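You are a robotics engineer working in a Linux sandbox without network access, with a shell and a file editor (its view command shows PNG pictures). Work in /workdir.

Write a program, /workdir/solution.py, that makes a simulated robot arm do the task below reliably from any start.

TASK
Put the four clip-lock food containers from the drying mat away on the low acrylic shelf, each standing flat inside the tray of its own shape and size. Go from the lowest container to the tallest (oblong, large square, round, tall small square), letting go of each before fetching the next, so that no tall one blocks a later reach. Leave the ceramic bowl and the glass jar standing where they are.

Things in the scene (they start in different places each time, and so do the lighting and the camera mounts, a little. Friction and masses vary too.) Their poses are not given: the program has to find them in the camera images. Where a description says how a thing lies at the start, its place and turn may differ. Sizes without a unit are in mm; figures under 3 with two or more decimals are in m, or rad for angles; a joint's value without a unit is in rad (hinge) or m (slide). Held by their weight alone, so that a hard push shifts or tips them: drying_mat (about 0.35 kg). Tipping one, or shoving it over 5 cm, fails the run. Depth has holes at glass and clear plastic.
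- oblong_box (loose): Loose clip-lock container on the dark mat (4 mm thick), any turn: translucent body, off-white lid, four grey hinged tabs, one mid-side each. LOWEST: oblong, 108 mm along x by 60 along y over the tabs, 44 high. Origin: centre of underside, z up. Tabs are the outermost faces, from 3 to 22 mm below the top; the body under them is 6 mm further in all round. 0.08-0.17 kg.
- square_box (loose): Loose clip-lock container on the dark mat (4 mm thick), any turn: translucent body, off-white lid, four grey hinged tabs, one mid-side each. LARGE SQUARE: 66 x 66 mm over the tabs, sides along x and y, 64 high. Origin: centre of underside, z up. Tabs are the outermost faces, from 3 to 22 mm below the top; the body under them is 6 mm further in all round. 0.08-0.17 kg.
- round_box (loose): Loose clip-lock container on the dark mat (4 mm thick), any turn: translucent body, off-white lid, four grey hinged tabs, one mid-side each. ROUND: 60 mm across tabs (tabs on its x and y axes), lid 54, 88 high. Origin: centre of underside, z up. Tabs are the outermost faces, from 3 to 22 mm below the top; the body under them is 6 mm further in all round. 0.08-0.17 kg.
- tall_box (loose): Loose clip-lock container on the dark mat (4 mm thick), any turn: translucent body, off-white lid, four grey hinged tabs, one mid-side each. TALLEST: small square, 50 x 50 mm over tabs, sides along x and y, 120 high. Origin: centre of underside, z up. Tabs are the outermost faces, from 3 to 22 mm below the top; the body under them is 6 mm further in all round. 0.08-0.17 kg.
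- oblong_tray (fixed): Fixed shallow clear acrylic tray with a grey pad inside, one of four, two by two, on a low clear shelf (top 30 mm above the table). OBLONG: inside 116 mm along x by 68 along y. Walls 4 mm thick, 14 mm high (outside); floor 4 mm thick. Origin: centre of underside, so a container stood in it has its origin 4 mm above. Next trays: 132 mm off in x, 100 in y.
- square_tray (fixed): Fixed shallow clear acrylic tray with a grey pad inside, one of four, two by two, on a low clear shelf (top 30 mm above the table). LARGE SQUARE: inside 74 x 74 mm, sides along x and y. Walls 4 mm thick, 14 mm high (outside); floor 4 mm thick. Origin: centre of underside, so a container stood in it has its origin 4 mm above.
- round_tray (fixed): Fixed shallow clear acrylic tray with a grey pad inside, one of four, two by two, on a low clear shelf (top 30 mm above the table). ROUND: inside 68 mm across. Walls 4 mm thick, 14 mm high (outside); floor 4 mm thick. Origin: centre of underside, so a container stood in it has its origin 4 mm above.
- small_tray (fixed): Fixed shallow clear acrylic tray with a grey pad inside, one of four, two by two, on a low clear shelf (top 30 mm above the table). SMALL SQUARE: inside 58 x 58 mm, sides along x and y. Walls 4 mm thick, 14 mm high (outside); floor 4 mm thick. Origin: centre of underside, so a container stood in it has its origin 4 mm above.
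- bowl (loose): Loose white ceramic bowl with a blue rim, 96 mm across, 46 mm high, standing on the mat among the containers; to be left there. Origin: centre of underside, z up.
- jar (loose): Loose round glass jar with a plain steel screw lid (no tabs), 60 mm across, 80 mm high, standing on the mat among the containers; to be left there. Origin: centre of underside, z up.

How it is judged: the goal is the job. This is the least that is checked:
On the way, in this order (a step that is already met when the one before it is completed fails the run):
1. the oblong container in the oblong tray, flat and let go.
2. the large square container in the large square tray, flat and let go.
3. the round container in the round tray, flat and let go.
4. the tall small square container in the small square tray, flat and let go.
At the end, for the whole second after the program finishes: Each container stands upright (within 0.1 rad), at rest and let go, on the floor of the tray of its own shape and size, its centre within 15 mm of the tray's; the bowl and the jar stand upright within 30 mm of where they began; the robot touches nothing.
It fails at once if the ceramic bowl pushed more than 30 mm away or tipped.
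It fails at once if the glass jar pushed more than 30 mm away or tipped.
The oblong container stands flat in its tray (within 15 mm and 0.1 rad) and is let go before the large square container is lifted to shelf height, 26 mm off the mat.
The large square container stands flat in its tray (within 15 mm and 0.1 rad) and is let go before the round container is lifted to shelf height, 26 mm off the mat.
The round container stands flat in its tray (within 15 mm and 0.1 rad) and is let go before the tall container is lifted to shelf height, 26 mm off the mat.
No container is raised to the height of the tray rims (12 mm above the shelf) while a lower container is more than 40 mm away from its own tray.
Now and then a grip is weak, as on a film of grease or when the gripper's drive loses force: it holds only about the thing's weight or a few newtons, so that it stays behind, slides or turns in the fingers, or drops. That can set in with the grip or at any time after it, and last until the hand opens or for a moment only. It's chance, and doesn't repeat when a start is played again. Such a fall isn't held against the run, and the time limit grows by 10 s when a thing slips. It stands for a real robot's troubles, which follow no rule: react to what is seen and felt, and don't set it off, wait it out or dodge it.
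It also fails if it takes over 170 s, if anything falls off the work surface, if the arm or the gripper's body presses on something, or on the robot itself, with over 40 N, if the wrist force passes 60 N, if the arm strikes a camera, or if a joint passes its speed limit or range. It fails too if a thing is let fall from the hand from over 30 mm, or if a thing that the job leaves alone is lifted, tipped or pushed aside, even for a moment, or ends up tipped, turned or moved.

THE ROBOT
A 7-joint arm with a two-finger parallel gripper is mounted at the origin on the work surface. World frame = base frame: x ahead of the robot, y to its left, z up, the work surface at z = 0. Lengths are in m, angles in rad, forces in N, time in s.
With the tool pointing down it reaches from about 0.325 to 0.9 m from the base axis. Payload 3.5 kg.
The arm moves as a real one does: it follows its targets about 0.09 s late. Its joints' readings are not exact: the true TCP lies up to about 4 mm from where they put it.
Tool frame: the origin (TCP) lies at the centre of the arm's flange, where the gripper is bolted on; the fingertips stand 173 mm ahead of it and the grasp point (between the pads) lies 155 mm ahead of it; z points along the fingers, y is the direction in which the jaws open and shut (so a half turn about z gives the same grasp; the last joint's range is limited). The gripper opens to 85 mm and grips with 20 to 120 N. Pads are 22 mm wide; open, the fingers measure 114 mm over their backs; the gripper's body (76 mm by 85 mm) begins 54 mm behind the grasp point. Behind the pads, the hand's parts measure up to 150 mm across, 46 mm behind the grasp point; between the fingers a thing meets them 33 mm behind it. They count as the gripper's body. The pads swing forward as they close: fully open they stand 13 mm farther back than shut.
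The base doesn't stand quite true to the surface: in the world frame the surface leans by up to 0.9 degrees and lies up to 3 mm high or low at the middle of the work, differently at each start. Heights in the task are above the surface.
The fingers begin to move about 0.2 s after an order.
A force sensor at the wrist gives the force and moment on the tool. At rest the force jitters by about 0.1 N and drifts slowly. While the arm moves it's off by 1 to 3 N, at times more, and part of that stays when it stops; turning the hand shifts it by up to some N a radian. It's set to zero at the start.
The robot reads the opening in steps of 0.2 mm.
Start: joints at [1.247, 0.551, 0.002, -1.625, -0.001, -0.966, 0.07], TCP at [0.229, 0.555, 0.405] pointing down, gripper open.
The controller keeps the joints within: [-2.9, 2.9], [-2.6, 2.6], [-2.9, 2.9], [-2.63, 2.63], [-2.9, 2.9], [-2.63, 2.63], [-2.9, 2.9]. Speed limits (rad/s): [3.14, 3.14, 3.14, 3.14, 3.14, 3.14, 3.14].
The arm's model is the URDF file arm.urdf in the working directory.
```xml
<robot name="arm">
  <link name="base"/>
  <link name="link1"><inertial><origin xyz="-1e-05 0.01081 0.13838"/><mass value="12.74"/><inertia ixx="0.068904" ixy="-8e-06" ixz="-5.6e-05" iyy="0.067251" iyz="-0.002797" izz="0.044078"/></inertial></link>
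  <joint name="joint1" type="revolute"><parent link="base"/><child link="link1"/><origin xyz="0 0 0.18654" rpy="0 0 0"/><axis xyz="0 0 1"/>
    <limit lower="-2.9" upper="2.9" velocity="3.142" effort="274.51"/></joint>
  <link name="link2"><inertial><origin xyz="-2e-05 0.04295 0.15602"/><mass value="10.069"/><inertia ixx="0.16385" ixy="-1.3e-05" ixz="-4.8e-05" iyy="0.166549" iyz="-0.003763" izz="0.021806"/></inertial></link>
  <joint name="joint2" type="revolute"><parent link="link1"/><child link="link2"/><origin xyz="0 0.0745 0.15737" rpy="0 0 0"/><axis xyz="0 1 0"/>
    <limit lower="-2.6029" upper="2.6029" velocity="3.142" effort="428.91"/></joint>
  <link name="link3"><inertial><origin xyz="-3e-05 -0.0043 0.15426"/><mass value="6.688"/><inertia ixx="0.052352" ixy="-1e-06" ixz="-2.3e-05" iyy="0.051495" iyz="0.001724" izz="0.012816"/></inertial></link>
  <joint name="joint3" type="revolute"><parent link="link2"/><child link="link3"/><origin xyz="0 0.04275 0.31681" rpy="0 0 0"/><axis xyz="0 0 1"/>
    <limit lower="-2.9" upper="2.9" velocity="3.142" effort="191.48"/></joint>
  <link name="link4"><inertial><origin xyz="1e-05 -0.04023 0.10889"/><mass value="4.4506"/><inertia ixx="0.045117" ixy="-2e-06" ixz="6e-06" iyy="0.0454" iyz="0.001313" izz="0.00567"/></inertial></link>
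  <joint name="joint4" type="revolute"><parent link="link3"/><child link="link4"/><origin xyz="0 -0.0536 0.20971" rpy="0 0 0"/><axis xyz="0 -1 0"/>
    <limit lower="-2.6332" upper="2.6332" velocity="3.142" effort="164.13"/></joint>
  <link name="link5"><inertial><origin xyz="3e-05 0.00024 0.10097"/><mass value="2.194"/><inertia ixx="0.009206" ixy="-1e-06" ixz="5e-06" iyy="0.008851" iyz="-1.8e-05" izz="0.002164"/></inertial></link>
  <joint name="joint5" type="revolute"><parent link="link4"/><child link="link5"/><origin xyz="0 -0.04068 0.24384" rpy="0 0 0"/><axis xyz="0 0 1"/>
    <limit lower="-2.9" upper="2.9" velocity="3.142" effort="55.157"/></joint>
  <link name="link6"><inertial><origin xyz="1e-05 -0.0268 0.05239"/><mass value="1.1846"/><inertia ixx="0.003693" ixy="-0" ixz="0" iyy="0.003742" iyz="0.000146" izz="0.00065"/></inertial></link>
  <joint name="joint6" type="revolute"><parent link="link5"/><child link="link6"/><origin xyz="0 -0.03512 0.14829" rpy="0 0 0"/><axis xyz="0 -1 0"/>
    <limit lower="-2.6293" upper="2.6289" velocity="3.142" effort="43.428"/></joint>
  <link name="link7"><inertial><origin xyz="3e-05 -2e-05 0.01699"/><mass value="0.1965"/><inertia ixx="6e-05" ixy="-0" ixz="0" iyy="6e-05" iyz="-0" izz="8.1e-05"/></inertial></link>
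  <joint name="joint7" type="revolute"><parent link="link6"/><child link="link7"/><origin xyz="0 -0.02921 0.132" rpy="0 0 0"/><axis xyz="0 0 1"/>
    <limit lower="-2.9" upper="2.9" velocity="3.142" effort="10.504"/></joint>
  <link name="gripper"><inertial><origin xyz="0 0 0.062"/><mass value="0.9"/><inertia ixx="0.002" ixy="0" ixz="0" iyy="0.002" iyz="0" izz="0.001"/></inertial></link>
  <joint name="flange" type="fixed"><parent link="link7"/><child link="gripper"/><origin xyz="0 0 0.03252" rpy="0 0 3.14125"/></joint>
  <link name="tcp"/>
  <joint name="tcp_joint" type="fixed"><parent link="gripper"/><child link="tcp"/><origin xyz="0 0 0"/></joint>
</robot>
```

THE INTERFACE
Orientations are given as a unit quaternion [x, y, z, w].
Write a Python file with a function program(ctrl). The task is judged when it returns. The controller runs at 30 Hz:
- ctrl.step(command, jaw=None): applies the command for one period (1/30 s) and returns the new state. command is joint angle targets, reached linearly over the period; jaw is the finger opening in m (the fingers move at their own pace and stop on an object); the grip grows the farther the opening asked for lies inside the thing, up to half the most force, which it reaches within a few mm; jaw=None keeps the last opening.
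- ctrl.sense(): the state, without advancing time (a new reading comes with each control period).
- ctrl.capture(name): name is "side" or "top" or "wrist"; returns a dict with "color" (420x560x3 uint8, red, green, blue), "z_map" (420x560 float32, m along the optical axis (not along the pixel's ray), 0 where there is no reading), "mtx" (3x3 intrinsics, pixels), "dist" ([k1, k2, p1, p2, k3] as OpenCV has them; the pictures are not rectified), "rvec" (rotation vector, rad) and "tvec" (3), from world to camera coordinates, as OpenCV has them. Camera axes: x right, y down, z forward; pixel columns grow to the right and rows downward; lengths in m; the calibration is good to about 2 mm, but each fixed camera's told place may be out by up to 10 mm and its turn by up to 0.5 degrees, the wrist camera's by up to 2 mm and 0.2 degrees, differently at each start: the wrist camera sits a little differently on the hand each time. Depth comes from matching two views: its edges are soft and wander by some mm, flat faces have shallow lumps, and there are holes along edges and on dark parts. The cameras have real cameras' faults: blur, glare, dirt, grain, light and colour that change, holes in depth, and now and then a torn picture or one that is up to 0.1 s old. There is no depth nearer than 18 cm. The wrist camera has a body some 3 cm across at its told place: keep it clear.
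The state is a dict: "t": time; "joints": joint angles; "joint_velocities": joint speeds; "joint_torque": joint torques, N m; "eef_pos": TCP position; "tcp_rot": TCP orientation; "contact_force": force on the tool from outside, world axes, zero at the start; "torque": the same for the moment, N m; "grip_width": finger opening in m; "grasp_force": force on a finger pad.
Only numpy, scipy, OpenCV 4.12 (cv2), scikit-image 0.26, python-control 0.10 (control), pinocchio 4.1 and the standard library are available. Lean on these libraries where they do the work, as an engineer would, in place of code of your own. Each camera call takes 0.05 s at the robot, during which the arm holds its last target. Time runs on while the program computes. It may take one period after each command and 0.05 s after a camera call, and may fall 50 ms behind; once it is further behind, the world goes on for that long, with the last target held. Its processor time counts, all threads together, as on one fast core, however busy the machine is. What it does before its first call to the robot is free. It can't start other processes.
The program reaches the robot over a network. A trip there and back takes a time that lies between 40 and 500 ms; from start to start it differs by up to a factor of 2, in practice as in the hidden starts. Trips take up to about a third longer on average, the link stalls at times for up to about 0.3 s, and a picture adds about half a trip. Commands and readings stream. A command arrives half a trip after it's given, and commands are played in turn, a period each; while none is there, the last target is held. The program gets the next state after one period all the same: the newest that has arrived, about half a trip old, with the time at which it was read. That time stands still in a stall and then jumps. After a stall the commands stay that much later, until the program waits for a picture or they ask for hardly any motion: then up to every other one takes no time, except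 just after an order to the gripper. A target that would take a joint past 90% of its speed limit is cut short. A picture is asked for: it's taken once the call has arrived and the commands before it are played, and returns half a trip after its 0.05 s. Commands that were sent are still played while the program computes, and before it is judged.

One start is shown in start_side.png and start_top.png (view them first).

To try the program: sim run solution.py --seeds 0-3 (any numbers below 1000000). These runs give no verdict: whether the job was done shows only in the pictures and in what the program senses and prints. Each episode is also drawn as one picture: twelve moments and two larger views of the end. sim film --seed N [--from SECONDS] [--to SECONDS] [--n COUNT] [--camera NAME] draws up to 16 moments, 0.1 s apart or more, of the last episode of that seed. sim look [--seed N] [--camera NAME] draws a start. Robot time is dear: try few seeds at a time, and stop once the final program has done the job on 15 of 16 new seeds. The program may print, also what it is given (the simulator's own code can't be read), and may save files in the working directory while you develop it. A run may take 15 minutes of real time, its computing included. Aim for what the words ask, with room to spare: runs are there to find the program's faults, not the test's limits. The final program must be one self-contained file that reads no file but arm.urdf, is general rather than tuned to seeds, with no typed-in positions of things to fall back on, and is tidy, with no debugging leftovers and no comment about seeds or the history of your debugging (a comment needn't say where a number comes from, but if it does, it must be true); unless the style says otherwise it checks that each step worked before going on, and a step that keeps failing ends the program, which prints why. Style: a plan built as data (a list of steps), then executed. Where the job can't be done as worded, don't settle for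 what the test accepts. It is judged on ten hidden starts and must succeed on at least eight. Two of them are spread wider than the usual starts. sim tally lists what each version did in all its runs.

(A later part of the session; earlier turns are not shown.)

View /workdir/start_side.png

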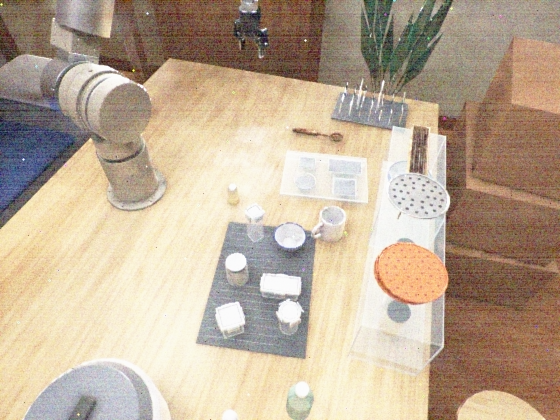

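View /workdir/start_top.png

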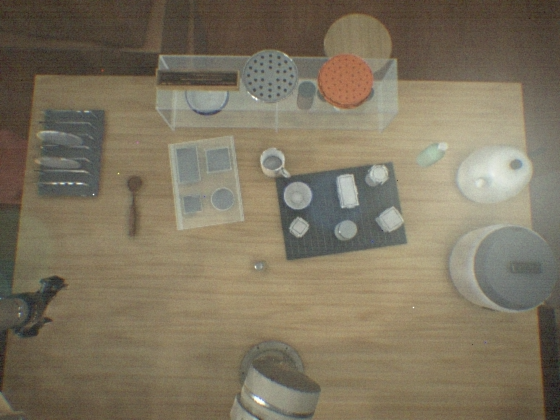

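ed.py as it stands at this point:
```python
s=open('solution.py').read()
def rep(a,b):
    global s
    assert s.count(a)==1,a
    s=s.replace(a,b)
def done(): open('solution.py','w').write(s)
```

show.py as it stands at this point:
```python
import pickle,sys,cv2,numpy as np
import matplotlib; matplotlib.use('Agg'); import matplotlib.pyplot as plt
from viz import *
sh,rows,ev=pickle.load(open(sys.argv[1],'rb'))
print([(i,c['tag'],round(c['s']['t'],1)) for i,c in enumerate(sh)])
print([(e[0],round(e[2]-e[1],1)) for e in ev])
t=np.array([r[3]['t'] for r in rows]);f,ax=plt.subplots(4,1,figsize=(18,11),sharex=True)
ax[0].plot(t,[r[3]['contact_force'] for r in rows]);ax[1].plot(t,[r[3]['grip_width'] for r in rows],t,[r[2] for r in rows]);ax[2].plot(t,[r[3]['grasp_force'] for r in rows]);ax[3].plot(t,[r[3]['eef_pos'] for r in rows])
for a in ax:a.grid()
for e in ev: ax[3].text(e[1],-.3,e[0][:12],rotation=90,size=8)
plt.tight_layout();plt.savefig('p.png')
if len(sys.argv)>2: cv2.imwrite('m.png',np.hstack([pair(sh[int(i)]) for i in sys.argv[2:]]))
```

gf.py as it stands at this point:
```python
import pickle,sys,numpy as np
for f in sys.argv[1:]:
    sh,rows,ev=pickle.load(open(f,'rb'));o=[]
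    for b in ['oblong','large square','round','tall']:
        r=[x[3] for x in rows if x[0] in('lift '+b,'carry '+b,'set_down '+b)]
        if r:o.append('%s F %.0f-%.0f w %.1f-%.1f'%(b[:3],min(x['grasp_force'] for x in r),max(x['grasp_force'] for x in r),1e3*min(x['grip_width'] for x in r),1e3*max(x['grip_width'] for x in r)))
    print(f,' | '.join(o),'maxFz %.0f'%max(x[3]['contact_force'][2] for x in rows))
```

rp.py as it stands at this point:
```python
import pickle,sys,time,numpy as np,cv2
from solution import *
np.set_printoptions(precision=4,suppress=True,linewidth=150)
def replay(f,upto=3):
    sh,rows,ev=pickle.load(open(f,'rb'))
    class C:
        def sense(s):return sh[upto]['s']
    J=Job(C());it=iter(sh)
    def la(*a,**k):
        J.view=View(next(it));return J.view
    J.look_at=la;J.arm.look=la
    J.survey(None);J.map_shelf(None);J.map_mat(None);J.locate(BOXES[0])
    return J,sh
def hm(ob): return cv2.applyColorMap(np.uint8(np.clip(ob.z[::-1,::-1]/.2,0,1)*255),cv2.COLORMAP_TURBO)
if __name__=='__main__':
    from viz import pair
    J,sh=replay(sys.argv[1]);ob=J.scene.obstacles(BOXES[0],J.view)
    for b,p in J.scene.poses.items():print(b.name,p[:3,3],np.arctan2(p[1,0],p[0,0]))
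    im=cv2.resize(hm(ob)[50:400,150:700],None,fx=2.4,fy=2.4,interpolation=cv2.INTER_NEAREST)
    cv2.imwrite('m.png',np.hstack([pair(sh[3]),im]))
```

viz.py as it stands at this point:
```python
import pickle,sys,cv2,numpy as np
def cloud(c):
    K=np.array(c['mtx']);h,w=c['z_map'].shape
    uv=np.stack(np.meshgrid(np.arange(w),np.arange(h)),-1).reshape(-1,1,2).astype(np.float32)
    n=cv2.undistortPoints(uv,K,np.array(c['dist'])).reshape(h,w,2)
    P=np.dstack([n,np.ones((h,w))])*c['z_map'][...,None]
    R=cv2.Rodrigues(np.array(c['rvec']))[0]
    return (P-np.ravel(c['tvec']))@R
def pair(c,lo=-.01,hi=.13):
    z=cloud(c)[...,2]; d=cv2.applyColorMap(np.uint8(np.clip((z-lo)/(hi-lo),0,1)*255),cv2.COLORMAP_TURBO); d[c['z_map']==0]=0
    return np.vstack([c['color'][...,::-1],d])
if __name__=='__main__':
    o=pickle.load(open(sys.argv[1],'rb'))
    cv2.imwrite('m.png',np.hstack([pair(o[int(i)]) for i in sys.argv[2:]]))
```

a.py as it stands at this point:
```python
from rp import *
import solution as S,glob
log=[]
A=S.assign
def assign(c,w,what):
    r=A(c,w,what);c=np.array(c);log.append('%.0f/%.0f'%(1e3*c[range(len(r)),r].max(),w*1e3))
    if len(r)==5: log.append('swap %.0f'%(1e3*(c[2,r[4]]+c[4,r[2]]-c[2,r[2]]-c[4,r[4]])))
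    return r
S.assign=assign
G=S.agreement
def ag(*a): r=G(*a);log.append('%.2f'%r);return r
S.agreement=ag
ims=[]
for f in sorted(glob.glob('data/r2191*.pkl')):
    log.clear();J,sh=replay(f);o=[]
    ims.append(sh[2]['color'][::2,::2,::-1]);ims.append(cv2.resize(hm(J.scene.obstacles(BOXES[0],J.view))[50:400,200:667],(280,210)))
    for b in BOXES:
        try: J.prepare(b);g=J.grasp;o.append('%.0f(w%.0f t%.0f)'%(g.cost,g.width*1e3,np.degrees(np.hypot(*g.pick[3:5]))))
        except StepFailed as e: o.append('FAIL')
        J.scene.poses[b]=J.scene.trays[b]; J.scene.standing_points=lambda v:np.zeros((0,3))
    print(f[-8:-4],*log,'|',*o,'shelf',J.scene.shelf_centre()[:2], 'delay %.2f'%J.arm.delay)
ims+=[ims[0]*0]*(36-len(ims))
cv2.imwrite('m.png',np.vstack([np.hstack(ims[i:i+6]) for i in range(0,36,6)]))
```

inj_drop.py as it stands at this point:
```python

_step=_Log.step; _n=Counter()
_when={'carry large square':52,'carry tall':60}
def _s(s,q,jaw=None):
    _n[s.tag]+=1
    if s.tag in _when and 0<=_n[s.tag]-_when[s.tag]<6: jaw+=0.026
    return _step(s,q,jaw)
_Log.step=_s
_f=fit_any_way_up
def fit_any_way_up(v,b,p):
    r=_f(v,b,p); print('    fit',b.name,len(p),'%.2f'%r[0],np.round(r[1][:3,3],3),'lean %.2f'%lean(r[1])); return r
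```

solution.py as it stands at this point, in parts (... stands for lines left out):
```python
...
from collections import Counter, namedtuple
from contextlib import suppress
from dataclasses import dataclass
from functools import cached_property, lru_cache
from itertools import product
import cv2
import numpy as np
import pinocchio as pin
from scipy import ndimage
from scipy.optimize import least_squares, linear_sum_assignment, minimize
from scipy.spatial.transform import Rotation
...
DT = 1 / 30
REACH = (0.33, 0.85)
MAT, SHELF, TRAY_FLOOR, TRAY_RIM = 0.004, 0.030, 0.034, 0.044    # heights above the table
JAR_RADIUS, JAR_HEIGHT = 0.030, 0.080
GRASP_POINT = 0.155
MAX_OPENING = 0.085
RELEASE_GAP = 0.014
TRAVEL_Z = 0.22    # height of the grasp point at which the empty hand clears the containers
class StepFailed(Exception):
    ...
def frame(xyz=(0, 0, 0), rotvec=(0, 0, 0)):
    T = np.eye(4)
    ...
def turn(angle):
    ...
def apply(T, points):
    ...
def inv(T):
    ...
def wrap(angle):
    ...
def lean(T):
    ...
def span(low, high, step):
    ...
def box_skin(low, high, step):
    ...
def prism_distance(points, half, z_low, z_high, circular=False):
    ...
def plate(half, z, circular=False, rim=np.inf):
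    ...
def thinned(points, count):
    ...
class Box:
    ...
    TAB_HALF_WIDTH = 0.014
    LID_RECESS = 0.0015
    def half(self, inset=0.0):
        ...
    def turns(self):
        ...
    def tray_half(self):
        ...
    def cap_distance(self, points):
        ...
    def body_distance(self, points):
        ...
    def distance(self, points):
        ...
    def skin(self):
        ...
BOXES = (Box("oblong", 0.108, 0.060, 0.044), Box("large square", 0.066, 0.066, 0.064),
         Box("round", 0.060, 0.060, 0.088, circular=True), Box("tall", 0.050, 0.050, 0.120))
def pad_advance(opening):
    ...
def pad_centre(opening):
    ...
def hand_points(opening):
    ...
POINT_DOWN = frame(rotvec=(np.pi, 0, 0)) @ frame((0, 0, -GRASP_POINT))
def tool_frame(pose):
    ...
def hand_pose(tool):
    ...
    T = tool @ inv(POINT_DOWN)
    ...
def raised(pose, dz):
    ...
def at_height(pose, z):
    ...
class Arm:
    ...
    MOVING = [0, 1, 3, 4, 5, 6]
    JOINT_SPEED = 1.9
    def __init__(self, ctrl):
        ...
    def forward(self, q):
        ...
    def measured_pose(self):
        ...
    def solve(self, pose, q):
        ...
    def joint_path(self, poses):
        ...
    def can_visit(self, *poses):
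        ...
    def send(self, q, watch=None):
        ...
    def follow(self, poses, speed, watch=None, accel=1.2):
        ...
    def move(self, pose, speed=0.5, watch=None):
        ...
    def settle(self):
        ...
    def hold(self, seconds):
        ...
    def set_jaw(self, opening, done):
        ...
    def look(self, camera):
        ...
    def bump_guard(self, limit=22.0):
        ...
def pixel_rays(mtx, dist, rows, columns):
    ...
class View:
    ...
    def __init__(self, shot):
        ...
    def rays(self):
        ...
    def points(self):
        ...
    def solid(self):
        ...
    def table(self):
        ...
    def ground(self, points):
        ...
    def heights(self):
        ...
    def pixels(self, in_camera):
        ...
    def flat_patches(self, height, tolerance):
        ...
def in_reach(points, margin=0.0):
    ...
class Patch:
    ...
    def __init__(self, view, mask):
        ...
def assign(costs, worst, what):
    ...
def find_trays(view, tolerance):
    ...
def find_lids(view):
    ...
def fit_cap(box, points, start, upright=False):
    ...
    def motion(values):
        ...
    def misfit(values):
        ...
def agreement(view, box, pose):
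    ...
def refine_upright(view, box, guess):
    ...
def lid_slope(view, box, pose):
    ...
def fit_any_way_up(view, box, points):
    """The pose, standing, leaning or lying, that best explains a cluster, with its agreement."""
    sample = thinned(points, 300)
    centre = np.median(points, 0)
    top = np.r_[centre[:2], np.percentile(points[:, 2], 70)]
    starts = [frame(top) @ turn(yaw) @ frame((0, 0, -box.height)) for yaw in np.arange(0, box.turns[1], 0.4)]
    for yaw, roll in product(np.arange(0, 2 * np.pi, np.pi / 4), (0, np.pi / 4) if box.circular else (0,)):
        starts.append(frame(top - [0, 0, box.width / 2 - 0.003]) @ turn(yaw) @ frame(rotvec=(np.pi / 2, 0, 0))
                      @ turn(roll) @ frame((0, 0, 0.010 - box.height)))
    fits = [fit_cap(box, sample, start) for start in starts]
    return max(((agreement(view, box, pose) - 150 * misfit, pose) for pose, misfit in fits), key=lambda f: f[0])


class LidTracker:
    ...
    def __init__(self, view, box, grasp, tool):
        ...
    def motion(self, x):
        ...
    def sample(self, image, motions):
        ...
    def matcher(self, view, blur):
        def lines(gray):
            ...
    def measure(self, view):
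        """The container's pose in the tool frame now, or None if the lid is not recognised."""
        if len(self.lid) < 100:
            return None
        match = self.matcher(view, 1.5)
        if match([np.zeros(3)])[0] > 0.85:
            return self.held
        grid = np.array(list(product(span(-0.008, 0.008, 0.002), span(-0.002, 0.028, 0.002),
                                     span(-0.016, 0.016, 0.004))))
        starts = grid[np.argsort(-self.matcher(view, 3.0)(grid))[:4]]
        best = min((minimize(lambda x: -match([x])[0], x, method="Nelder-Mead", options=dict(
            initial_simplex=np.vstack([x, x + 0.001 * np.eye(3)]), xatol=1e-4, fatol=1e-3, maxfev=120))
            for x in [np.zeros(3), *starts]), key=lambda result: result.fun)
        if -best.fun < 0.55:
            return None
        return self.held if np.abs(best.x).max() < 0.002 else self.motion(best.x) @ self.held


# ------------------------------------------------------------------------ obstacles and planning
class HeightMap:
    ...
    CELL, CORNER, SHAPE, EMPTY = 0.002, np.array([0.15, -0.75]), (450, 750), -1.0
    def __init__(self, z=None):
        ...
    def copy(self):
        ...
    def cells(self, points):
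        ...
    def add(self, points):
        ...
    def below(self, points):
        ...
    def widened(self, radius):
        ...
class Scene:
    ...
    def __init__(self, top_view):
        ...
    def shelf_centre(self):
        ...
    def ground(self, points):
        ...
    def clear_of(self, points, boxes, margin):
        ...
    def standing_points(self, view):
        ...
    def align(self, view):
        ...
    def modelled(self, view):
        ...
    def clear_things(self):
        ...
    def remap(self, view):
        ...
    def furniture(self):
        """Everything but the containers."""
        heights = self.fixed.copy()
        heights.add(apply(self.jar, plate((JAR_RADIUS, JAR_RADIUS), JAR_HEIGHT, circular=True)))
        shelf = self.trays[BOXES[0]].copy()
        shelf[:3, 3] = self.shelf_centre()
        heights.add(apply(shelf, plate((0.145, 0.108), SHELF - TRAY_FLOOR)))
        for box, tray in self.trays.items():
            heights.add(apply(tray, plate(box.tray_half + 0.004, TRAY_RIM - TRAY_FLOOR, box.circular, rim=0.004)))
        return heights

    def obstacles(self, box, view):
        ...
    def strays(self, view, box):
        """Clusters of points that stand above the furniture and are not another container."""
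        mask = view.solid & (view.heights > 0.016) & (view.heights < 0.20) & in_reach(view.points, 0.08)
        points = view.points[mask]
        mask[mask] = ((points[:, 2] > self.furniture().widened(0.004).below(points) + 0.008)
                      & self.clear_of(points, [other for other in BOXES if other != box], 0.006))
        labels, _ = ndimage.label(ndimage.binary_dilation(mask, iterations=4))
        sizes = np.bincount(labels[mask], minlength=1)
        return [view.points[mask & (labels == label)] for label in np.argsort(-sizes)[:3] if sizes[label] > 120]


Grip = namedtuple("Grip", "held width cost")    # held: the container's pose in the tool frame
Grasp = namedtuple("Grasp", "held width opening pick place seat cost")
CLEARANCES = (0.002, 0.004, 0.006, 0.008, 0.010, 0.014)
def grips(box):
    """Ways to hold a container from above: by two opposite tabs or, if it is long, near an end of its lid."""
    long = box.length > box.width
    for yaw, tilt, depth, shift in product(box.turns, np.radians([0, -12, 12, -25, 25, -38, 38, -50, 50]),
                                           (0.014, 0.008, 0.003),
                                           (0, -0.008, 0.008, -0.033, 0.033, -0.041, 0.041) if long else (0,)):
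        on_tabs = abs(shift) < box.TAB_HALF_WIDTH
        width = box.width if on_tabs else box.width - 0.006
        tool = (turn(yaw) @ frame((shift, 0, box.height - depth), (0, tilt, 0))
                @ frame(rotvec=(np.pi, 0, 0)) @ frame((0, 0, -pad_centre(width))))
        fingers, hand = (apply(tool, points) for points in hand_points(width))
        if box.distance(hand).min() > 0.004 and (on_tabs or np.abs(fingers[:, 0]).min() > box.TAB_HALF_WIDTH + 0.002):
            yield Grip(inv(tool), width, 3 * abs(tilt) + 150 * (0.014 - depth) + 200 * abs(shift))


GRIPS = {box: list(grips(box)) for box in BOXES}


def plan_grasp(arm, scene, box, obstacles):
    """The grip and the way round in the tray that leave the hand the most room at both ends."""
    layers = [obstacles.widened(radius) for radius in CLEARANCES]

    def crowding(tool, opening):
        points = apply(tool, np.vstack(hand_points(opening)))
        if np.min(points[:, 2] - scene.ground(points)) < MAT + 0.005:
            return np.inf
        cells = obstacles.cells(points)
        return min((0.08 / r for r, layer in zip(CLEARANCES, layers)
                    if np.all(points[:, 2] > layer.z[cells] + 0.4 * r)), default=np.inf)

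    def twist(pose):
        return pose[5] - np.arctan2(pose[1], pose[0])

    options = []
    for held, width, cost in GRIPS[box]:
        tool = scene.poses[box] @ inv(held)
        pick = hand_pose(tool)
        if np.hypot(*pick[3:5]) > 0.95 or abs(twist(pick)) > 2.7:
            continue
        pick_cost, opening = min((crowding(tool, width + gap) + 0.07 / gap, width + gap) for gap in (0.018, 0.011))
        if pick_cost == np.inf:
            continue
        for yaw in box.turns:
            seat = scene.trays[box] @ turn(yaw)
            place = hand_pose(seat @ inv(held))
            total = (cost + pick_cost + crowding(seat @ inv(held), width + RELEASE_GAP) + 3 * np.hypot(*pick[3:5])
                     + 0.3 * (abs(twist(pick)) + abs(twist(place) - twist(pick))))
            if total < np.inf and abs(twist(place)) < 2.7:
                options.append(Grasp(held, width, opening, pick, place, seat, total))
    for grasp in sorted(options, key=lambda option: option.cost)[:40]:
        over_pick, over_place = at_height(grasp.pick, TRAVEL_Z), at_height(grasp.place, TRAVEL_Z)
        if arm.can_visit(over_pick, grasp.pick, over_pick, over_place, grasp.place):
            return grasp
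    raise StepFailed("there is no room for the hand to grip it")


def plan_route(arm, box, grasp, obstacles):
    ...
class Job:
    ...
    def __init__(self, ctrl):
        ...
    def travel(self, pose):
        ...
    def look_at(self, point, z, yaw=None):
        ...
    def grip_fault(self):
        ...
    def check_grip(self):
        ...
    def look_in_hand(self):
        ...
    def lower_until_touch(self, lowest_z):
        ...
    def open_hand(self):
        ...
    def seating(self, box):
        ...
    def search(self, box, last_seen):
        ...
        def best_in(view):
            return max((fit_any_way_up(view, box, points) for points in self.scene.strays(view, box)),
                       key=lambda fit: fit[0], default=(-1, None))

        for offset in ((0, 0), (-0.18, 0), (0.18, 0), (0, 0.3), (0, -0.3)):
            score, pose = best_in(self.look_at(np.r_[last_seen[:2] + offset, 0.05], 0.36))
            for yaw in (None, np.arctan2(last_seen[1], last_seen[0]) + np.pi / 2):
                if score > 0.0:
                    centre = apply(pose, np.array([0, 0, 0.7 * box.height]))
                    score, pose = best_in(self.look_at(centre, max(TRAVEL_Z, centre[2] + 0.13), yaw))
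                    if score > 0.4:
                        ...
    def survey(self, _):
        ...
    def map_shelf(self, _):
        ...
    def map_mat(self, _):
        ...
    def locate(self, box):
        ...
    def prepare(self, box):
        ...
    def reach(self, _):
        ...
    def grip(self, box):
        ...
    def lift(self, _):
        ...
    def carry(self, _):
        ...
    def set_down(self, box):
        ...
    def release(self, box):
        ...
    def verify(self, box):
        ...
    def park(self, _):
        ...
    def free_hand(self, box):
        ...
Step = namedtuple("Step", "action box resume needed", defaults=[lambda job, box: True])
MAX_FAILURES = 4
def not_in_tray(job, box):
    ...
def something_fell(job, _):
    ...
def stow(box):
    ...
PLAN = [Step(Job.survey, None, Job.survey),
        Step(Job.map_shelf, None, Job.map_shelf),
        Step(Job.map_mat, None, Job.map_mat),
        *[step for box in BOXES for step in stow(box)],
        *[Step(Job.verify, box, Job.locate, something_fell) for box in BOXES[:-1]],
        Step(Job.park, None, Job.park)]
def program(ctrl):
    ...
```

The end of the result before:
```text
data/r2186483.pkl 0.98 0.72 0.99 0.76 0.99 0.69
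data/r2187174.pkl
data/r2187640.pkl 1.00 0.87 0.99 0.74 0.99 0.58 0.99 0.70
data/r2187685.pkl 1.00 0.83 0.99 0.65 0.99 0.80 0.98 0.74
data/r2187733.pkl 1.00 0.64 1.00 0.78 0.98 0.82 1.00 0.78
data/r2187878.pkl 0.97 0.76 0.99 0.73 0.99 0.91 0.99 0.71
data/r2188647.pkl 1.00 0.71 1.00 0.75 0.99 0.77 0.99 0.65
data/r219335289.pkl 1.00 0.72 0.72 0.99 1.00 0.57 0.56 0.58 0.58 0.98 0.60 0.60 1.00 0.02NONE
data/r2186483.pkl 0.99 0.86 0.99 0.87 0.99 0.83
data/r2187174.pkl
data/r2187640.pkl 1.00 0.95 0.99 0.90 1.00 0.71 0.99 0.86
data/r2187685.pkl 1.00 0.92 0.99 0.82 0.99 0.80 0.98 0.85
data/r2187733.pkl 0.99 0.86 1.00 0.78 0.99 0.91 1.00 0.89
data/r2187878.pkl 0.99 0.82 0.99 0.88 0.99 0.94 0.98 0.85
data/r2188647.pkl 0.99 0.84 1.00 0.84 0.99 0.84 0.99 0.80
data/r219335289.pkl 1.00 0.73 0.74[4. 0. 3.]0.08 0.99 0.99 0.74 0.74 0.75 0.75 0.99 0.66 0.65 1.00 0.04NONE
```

```bash
cd /workdir; python - <<'E'
from ed import *
rep('''        if match([np.zeros(3)])[0] > 0.85:
''','''        unmoved = match([np.zeros(3)])[0]
        if unmoved > 0.8:
''')
rep('''        if -best.fun < 0.55:
            return None
        return self.held if np.abs(best.x).max() < 0.002 else self.motion(best.x) @ self.held
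''','''        if -best.fun < 0.55:
            return None
        if np.abs(best.x).max() < 0.002 or -best.fun < unmoved + 0.1:
            return self.held
        return self.motion(best.x) @ self.held
''')
done()
E
cat > inj_tip.py <<'E'

_step=_Log.step; _n=Counter()
def _s(s,q,jaw=None):
    _n[s.tag]+=1
    if s.tag=='carry oblong' and 0<=_n[s.tag]-40<2: jaw+=0.020
    if s.tag=='carry large square' and 0<=_n[s.tag]-40<2: jaw+=0.0205
    return _step(s,q,jaw)
_Log.step=_s
_f=fit_any_way_up
def fit_any_way_up(v,b,p):
    r=_f(v,b,p); print('    fit',b.name,len(p),'%.2f'%r[0],np.round(r[1][:3,3],3),'lean %.2f'%lean(r[1]),np.round(r[1][:3,2],2)); return r
_done=set(); _c=Job.carry
def carry(job,box):
    if box.name in TIP and box not in _done:
        _done.add(box); a=job.arm
        a.move(at_height(a.pose,.24)); p=a.pose.copy(); p[:2]=TIP[box.name][:2]; p[3:5]=TIP[box.name][2:]; a.move(p); a.move(at_height(p,box.height*.75+.015))
        a.jaw=.085; a.hold(1.); a.move(at_height(p,.2)); a.jaw=.02; a.hold(1.5); job.check_grip()
    _c(job,box)
TIP={'round':(.45,-.18,.75,0),'tall':(.42,-.10,0,-.6)}
PLAN[:]=[s._replace(action=carry) if s.action is _c else s for s in PLAN]
E
python mkdev.py inj_tip.py; sim run dev.py --seeds 3
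```

```text
seed 3: ran (92.99 s, 5.35 s of it while the program computed)
  peaks (forces smoothed over 0.04 s; joint_speed as a share of its limit): {'wrist_N': 12.35, 'joint_speed': 0.6}
  printed:
      t 6.2 oblong cost 16.5 w 0.060 open 0.078 [ 0.55  -0.03   0.033  0.     0.     0.231] delay 0.27 carry bottom 0.066
    The oblong container is in its tray: 0.8 mm off centre, +0.1 mm high, leaning 0.004 rad.
      t 21.4 large square cost 15.7 w 0.066 open 0.084 [ 0.455 -0.279  0.044  0.     0.    -1.419] delay 0.26 carry bottom 0.147
    The large square container is in its tray: 1.0 mm off centre, +0.2 mm high, leaning 0.004 rad.
      t 39.1 round cost 15.6 w 0.060 open 0.078 [ 0.475 -0.181  0.07   0.     0.    -0.038] delay 0.26 carry bottom 0.100
    At 50.1 s, carry (round) failed: it slipped out of the hand.
        fit round 1655 0.66 [ 0.448 -0.128  0.001] lean 0.03 [-0.02 -0.01  1.  ]
        fit round 594 0.64 [ 0.581  0.282 -0.048] lean 0.01 [-0. -0.  1.]
        fit round 259 0.41 [0.712 0.056 0.057] lean 1.58 [-0.25 -0.97 -0.01]
        fit round 4100 0.70 [ 0.447 -0.129  0.   ] lean 0.03 [-0.02 -0.01  1.  ]
      t 55.8 round cost 18.5 w 0.060 open 0.078 [ 0.445 -0.128  0.069  0.439  0.076 -1.34 ] delay 0.27 carry bottom 0.147
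    The round container is in its tray: 0.5 mm off centre, -0.4 mm high, leaning 0.007 rad.
        fit tall 362 0.57 [ 0.406 -0.077  0.02 ] lean 1.55 [-0.19  0.98  0.02]
        fit tall 1010 0.61 [ 0.394 -0.079  0.018] lean 1.53 [-0.09  1.    0.04]
    At 77.5 s, prepare (tall) failed: there is no room for the hand to grip it.
        fit tall 450 0.59 [ 0.395 -0.077  0.017] lean 1.52 [-0.1   0.99  0.05]
        fit tall 873 0.63 [ 0.415 -0.076  0.017] lean 1.53 [-0.26  0.96  0.05]
    At 81.0 s, prepare (tall) failed: there is no room for the hand to grip it.
        fit tall 398 0.62 [ 0.414 -0.075  0.021] lean 1.55 [-0.26  0.97  0.02]
        fit tall 848 0.61 [ 0.418 -0.076  0.02 ] lean 1.55 [-0.27  0.96  0.02]
    At 85.5 s, prepare (tall) failed: there is no room for the hand to grip it.
        fit tall 332 0.53 [ 0.418 -0.074  0.023] lean 1.58 [-0.28  0.96 -0.01]
        fit tall 629 0.61 [ 0.414 -0.075  0.016] lean 1.52 [-0.25  0.97  0.05]
        fit tall 162 -0.07 [ 0.739 -0.11   0.043] lean 1.55 [-0.65  0.76  0.02]
    At 90.4 s, prepare (tall) failed: there is no room for the hand to grip it.
    Giving up: prepare (tall) failed 4 times, last because there is no room for the hand to grip it.
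    data/r219591693.pkl
seed 3 drawn, picture: /workdir/pics/film_30_3.png
1 run
```

```bash
cd /workdir; python show.py data/r219591693.pkl 29 30 32 34| head -1; python gf.py data/r219591693.pkl
```

View /workdir/m.png

View /workdir/pics/film_30_3.png

```text
[(0, 'survey ', 0.2), (1, 'map_shelf ', 2.4), (2, 'map_mat ', 4.3), (3, 'locate oblong', 6.2), (4, 'grip oblong', 10.5), (5, 'lift oblong', 11.2), (6, 'set_down oblong', 13.2), (7, 'set_down oblong', 13.9), (8, 'verify oblong', 19.2), (9, 'locate large square', 21.4), (10, 'grip large square', 26.1), (11, 'lift large square', 26.8), (12, 'set_down large square', 30.7), (13, 'set_down large square', 31.8), (14, 'verify large square', 37.3), (15, 'locate round', 39.1), (16, 'grip round', 43.3), (17, 'lift round', 44.0), (18, 'locate round', 53.4), (19, 'locate round', 55.8), (20, 'grip round', 60.4), (21, 'lift round', 61.1), (22, 'set_down round', 64.7), (23, 'set_down round', 66.1), (24, 'verify round', 72.3), (25, 'locate tall', 74.3), (26, 'locate tall', 75.8), (27, 'locate tall', 77.5), (28, 'locate tall', 79.4), (29, 'locate tall', 81.0), (30, 'locate tall', 83.6), (31, 'locate tall', 85.5), (32, 'locate tall', 88.8), (33, 'locate tall', 90.4)]
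data/r219591693.pkl obl F 6-70 w 58.9-59.9 | lar F 37-67 w 65.9-66.6 | rou F 0-65 w 20.0-85.1 maxFz 12
Traceback (most recent call last):
  File "/workdir/show.py", line 12, in <module>
    if len(sys.argv)>2: cv2.imwrite('m.png',np.hstack([pair(sh[int(i)]) for i in sys.argv[2:]]))
                                                            ~~^^^^^^^^
IndexError: list index out of range
```

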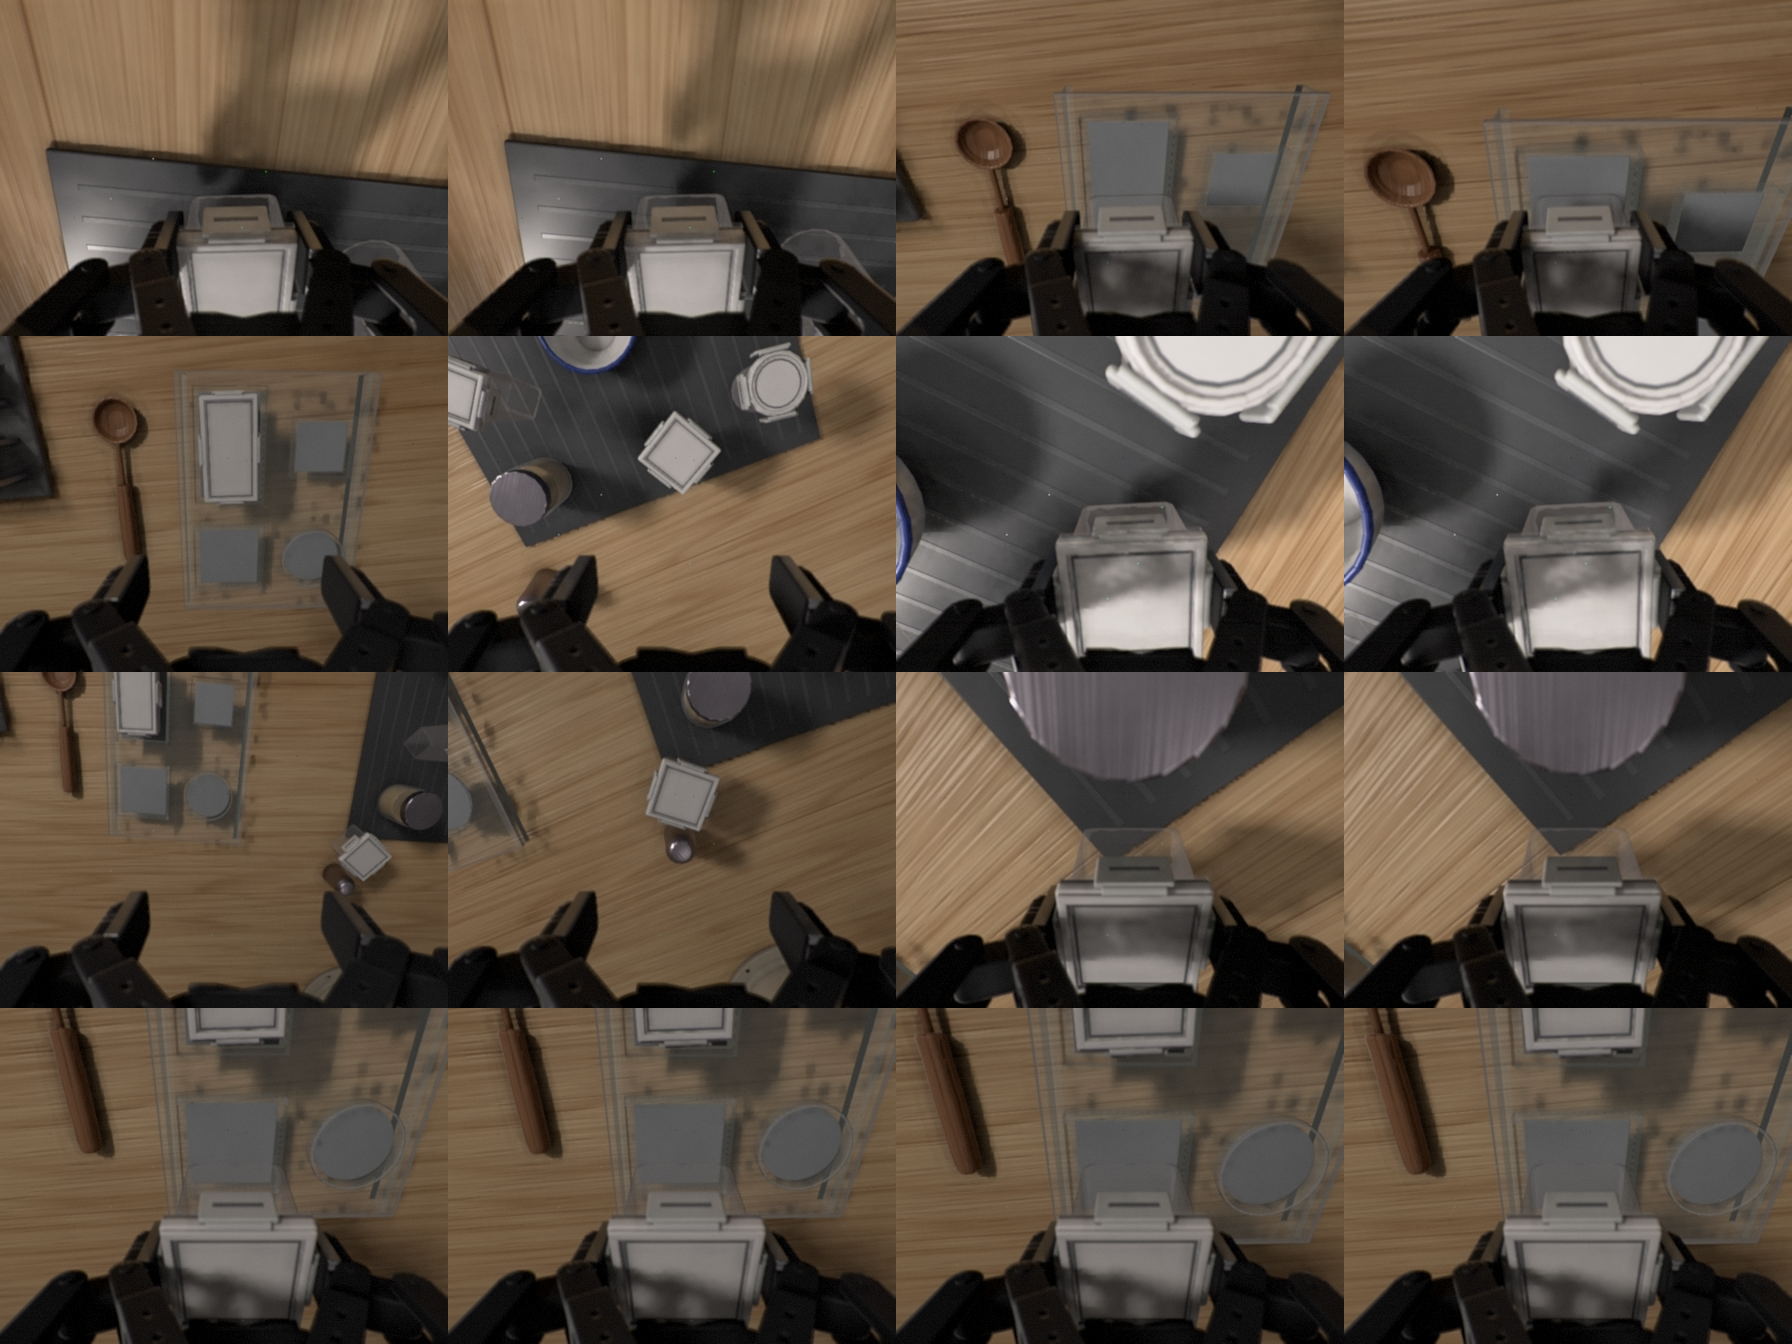

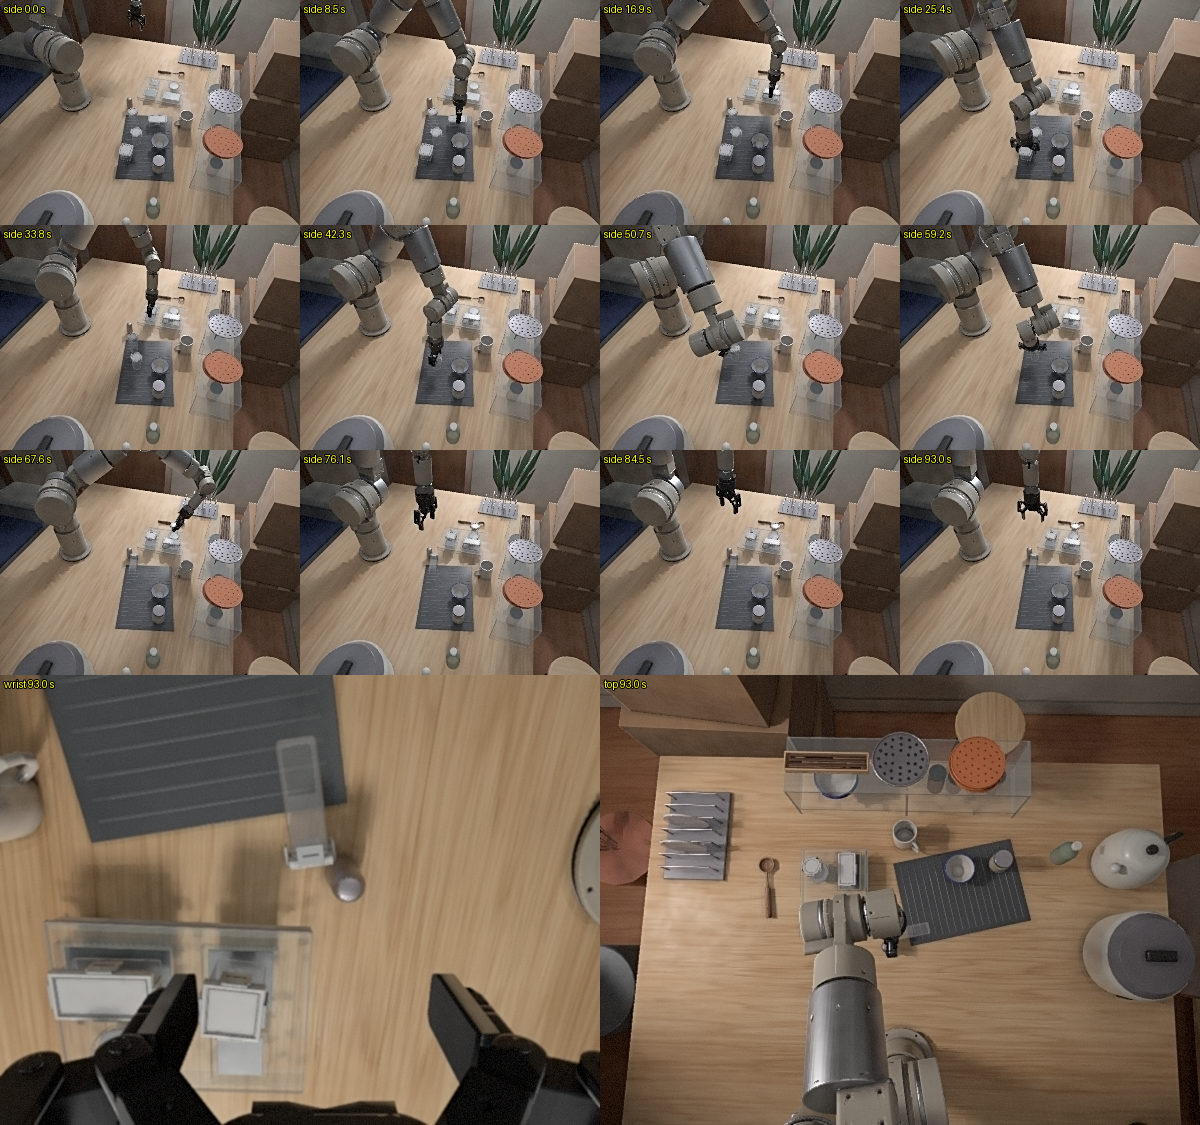

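```bash
cd /workdir; python - <<'E'
from ed import *
rep('''    long = box.length > box.width
    for yaw, tilt, depth, shift in product(box.turns, np.radians([0, -12, 12, -25, 25, -38, 38, -50, 50]),
                                           (0.014, 0.008, 0.003),
                                           (0, -0.008, 0.008, -0.033, 0.033, -0.041, 0.041) if long else (0,)):
''','''    tilts = np.radians([0, -12, 12, -25, 25, -38, 38, -50, 50, -60, 60])    # the steep ones suit a fallen container
    shifts = (0, -0.009, 0.009) + ((-0.033, 0.033, -0.041, 0.041) if box.length > box.width else ())
    for yaw, tilt, depth, shift in product(box.turns, tilts, (0.014, 0.008, 0.003), shifts):
''')
rep('''    def crowding(tool, opening):
        points = apply(tool, np.vstack(hand_points(opening)))
        if np.min(points[:, 2] - scene.ground(points)) < MAT + 0.005:
''','''    def crowding(tool, opening):
        points = apply(tool, np.vstack(hand_points(opening)))
        if points[:, 2].min() < floor + 0.007:
''')
rep('''for radius in CLEARANCES]
''','''for radius in CLEARANCES]
    floor = max(apply(scene.poses[box], box.skin)[:, 2].min(), scene.ground(scene.poses[box][:3, 3]))
    floor = min(floor, scene.trays[box][2, 3])
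''')
rep('''    return max(((agreement(view, box, pose) - 150 * misfit, pose) for pose, misfit in fits), key=lambda f: f[0])
''','''
    def score(pose, misfit):
        skin = apply(pose, box.skin)
        supported = -0.015 < np.min(skin[:, 2] - view.ground(skin)) < TRAY_RIM + 0.010
        return agreement(view, box, pose) - 150 * misfit if supported else -1

    return max(((score(pose, misfit), pose) for pose, misfit in fits), key=lambda fit: fit[0])
''')
rep("for pose, misfit in fits), key=lambda fit: fit[0])\n","for pose, misfit in fits), key=lambda fit: fit[0])\n")
rep("self.furniture().widened(0.004).below(points) + 0.008","self.furniture().widened(0.008).below(points) + 0.008")
rep("if score > 0.4:","if score > 0.45:")
rep('''        for box, tray in self.trays.items():
            heights.add(''','''        for box, tray in self.trays.items():
            heights.add(apply(tray, plate(box.tray_half, 0, box.circular)))
            heights.add(''')
rep("if np.hypot(*pick[3:5]) > 0.95 or","if np.hypot(*pick[3:5]) > 1.0 or")
done()
E
cat > a.py <<'E'
from rp import *
import solution as S
from viz import pair
J,sh=replay('data/r219591693.pkl');b=BOXES[3]
for x in BOXES[:3]: J.scene.poses[x]=J.scene.trays[x]
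for i in (27,29,31,33):
    J.view=v=View(sh[i]);t=time.time();r=max((fit_any_way_up(v,b,p) for p in J.scene.strays(v,b)),key=lambda f:f[0]);print(time.time()-t,r[0],r[1][:3].ravel());J.scene.poses[b]=r[1];t=time.time()
    try:J.prepare(b);print(J.grasp[1:5],J.grasp.cost,J.route[0],time.time()-t)
    except StepFailed as e:print(e)
    cv2.imwrite('m.png',np.hstack([pair(sh[i]),cv2.resize(hm(J.scene.obstacles(b,v))[50:400,150:700],None,fx=2.4,fy=2.4,interpolation=0)]))
J.scene.standing_points=lambda v:np.zeros((0,3))
for b in BOXES[1:]:
  o=[]
  for xy in[(.42,-.2),(.6,-.42),(.55,0)]:
    for yaw in np.arange(0,6.2,np.pi/4):
        J.scene.poses[b]=frame((*xy,b.width/2))@turn(yaw)@frame(rotvec=(np.pi/2,0,0))@frame((0,0,-b.height/2))
        try:J.prepare(b);o.append('%d/%d'%(np.degrees(np.hypot(*J.grasp.pick[3:5])),np.degrees(np.hypot(*J.grasp.place[3:5]))))
        except StepFailed as e:o.append(str(e)[9:16])
    o.append('|')
  J.scene.poses[b]=J.scene.trays[b];print(b.name,*o)
E
python a.py
```

View /workdir/m.png

```text
0.22539997100830078 0.6065978961271616 [-0.9963 -0.0002 -0.0855  0.3942 -0.0854 -0.0384  0.9956 -0.0793 -0.0035  0.9993  0.0382  0.0179]
there is no room for the hand to grip it
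0.1621265411376953 0.6176242469269992 [-0.9635 -0.0077 -0.2676  0.4159 -0.2669 -0.0523  0.9623 -0.0758 -0.0214  0.9986  0.0483  0.0166]
there is no room for the hand to grip it
0.1824655532836914 0.6524095074575805 [-0.9652 -0.0191 -0.2607  0.4163 -0.2601 -0.0271  0.9652 -0.0761 -0.0255  0.9994  0.0212  0.0196]
there is no room for the hand to grip it
0.16785097122192383 0.6245072341064734 [-0.9571 -0.0157 -0.2894  0.4185 -0.2887 -0.0333  0.9568 -0.0735 -0.0246  0.9993  0.0273  0.019 ]
there is no room for the hand to grip it
large square 39/50 39/50 no room 40/50 39/50 no room no room 52/38 | no room no room no room no room no room no room 52/38 no room | 52/38 30/60 no room 30/60 39/50 39/50 no room 39/50 |
round 39/50 39/50 30/60 40/50 30/60 no room 30/60 30/60 | no room no room no room no room no room no room 52/38 30/60 | 39/50 30/60 no room 30/60 39/50 no room no room 39/50 |
tall 30/60 30/60 30/60 30/60 39/50 no room 30/60 30/60 | no room no room no room no room no room no room 52/38 30/60 | 30/60 30/60 no room 30/60 39/50 no room no room 30/60 |
```

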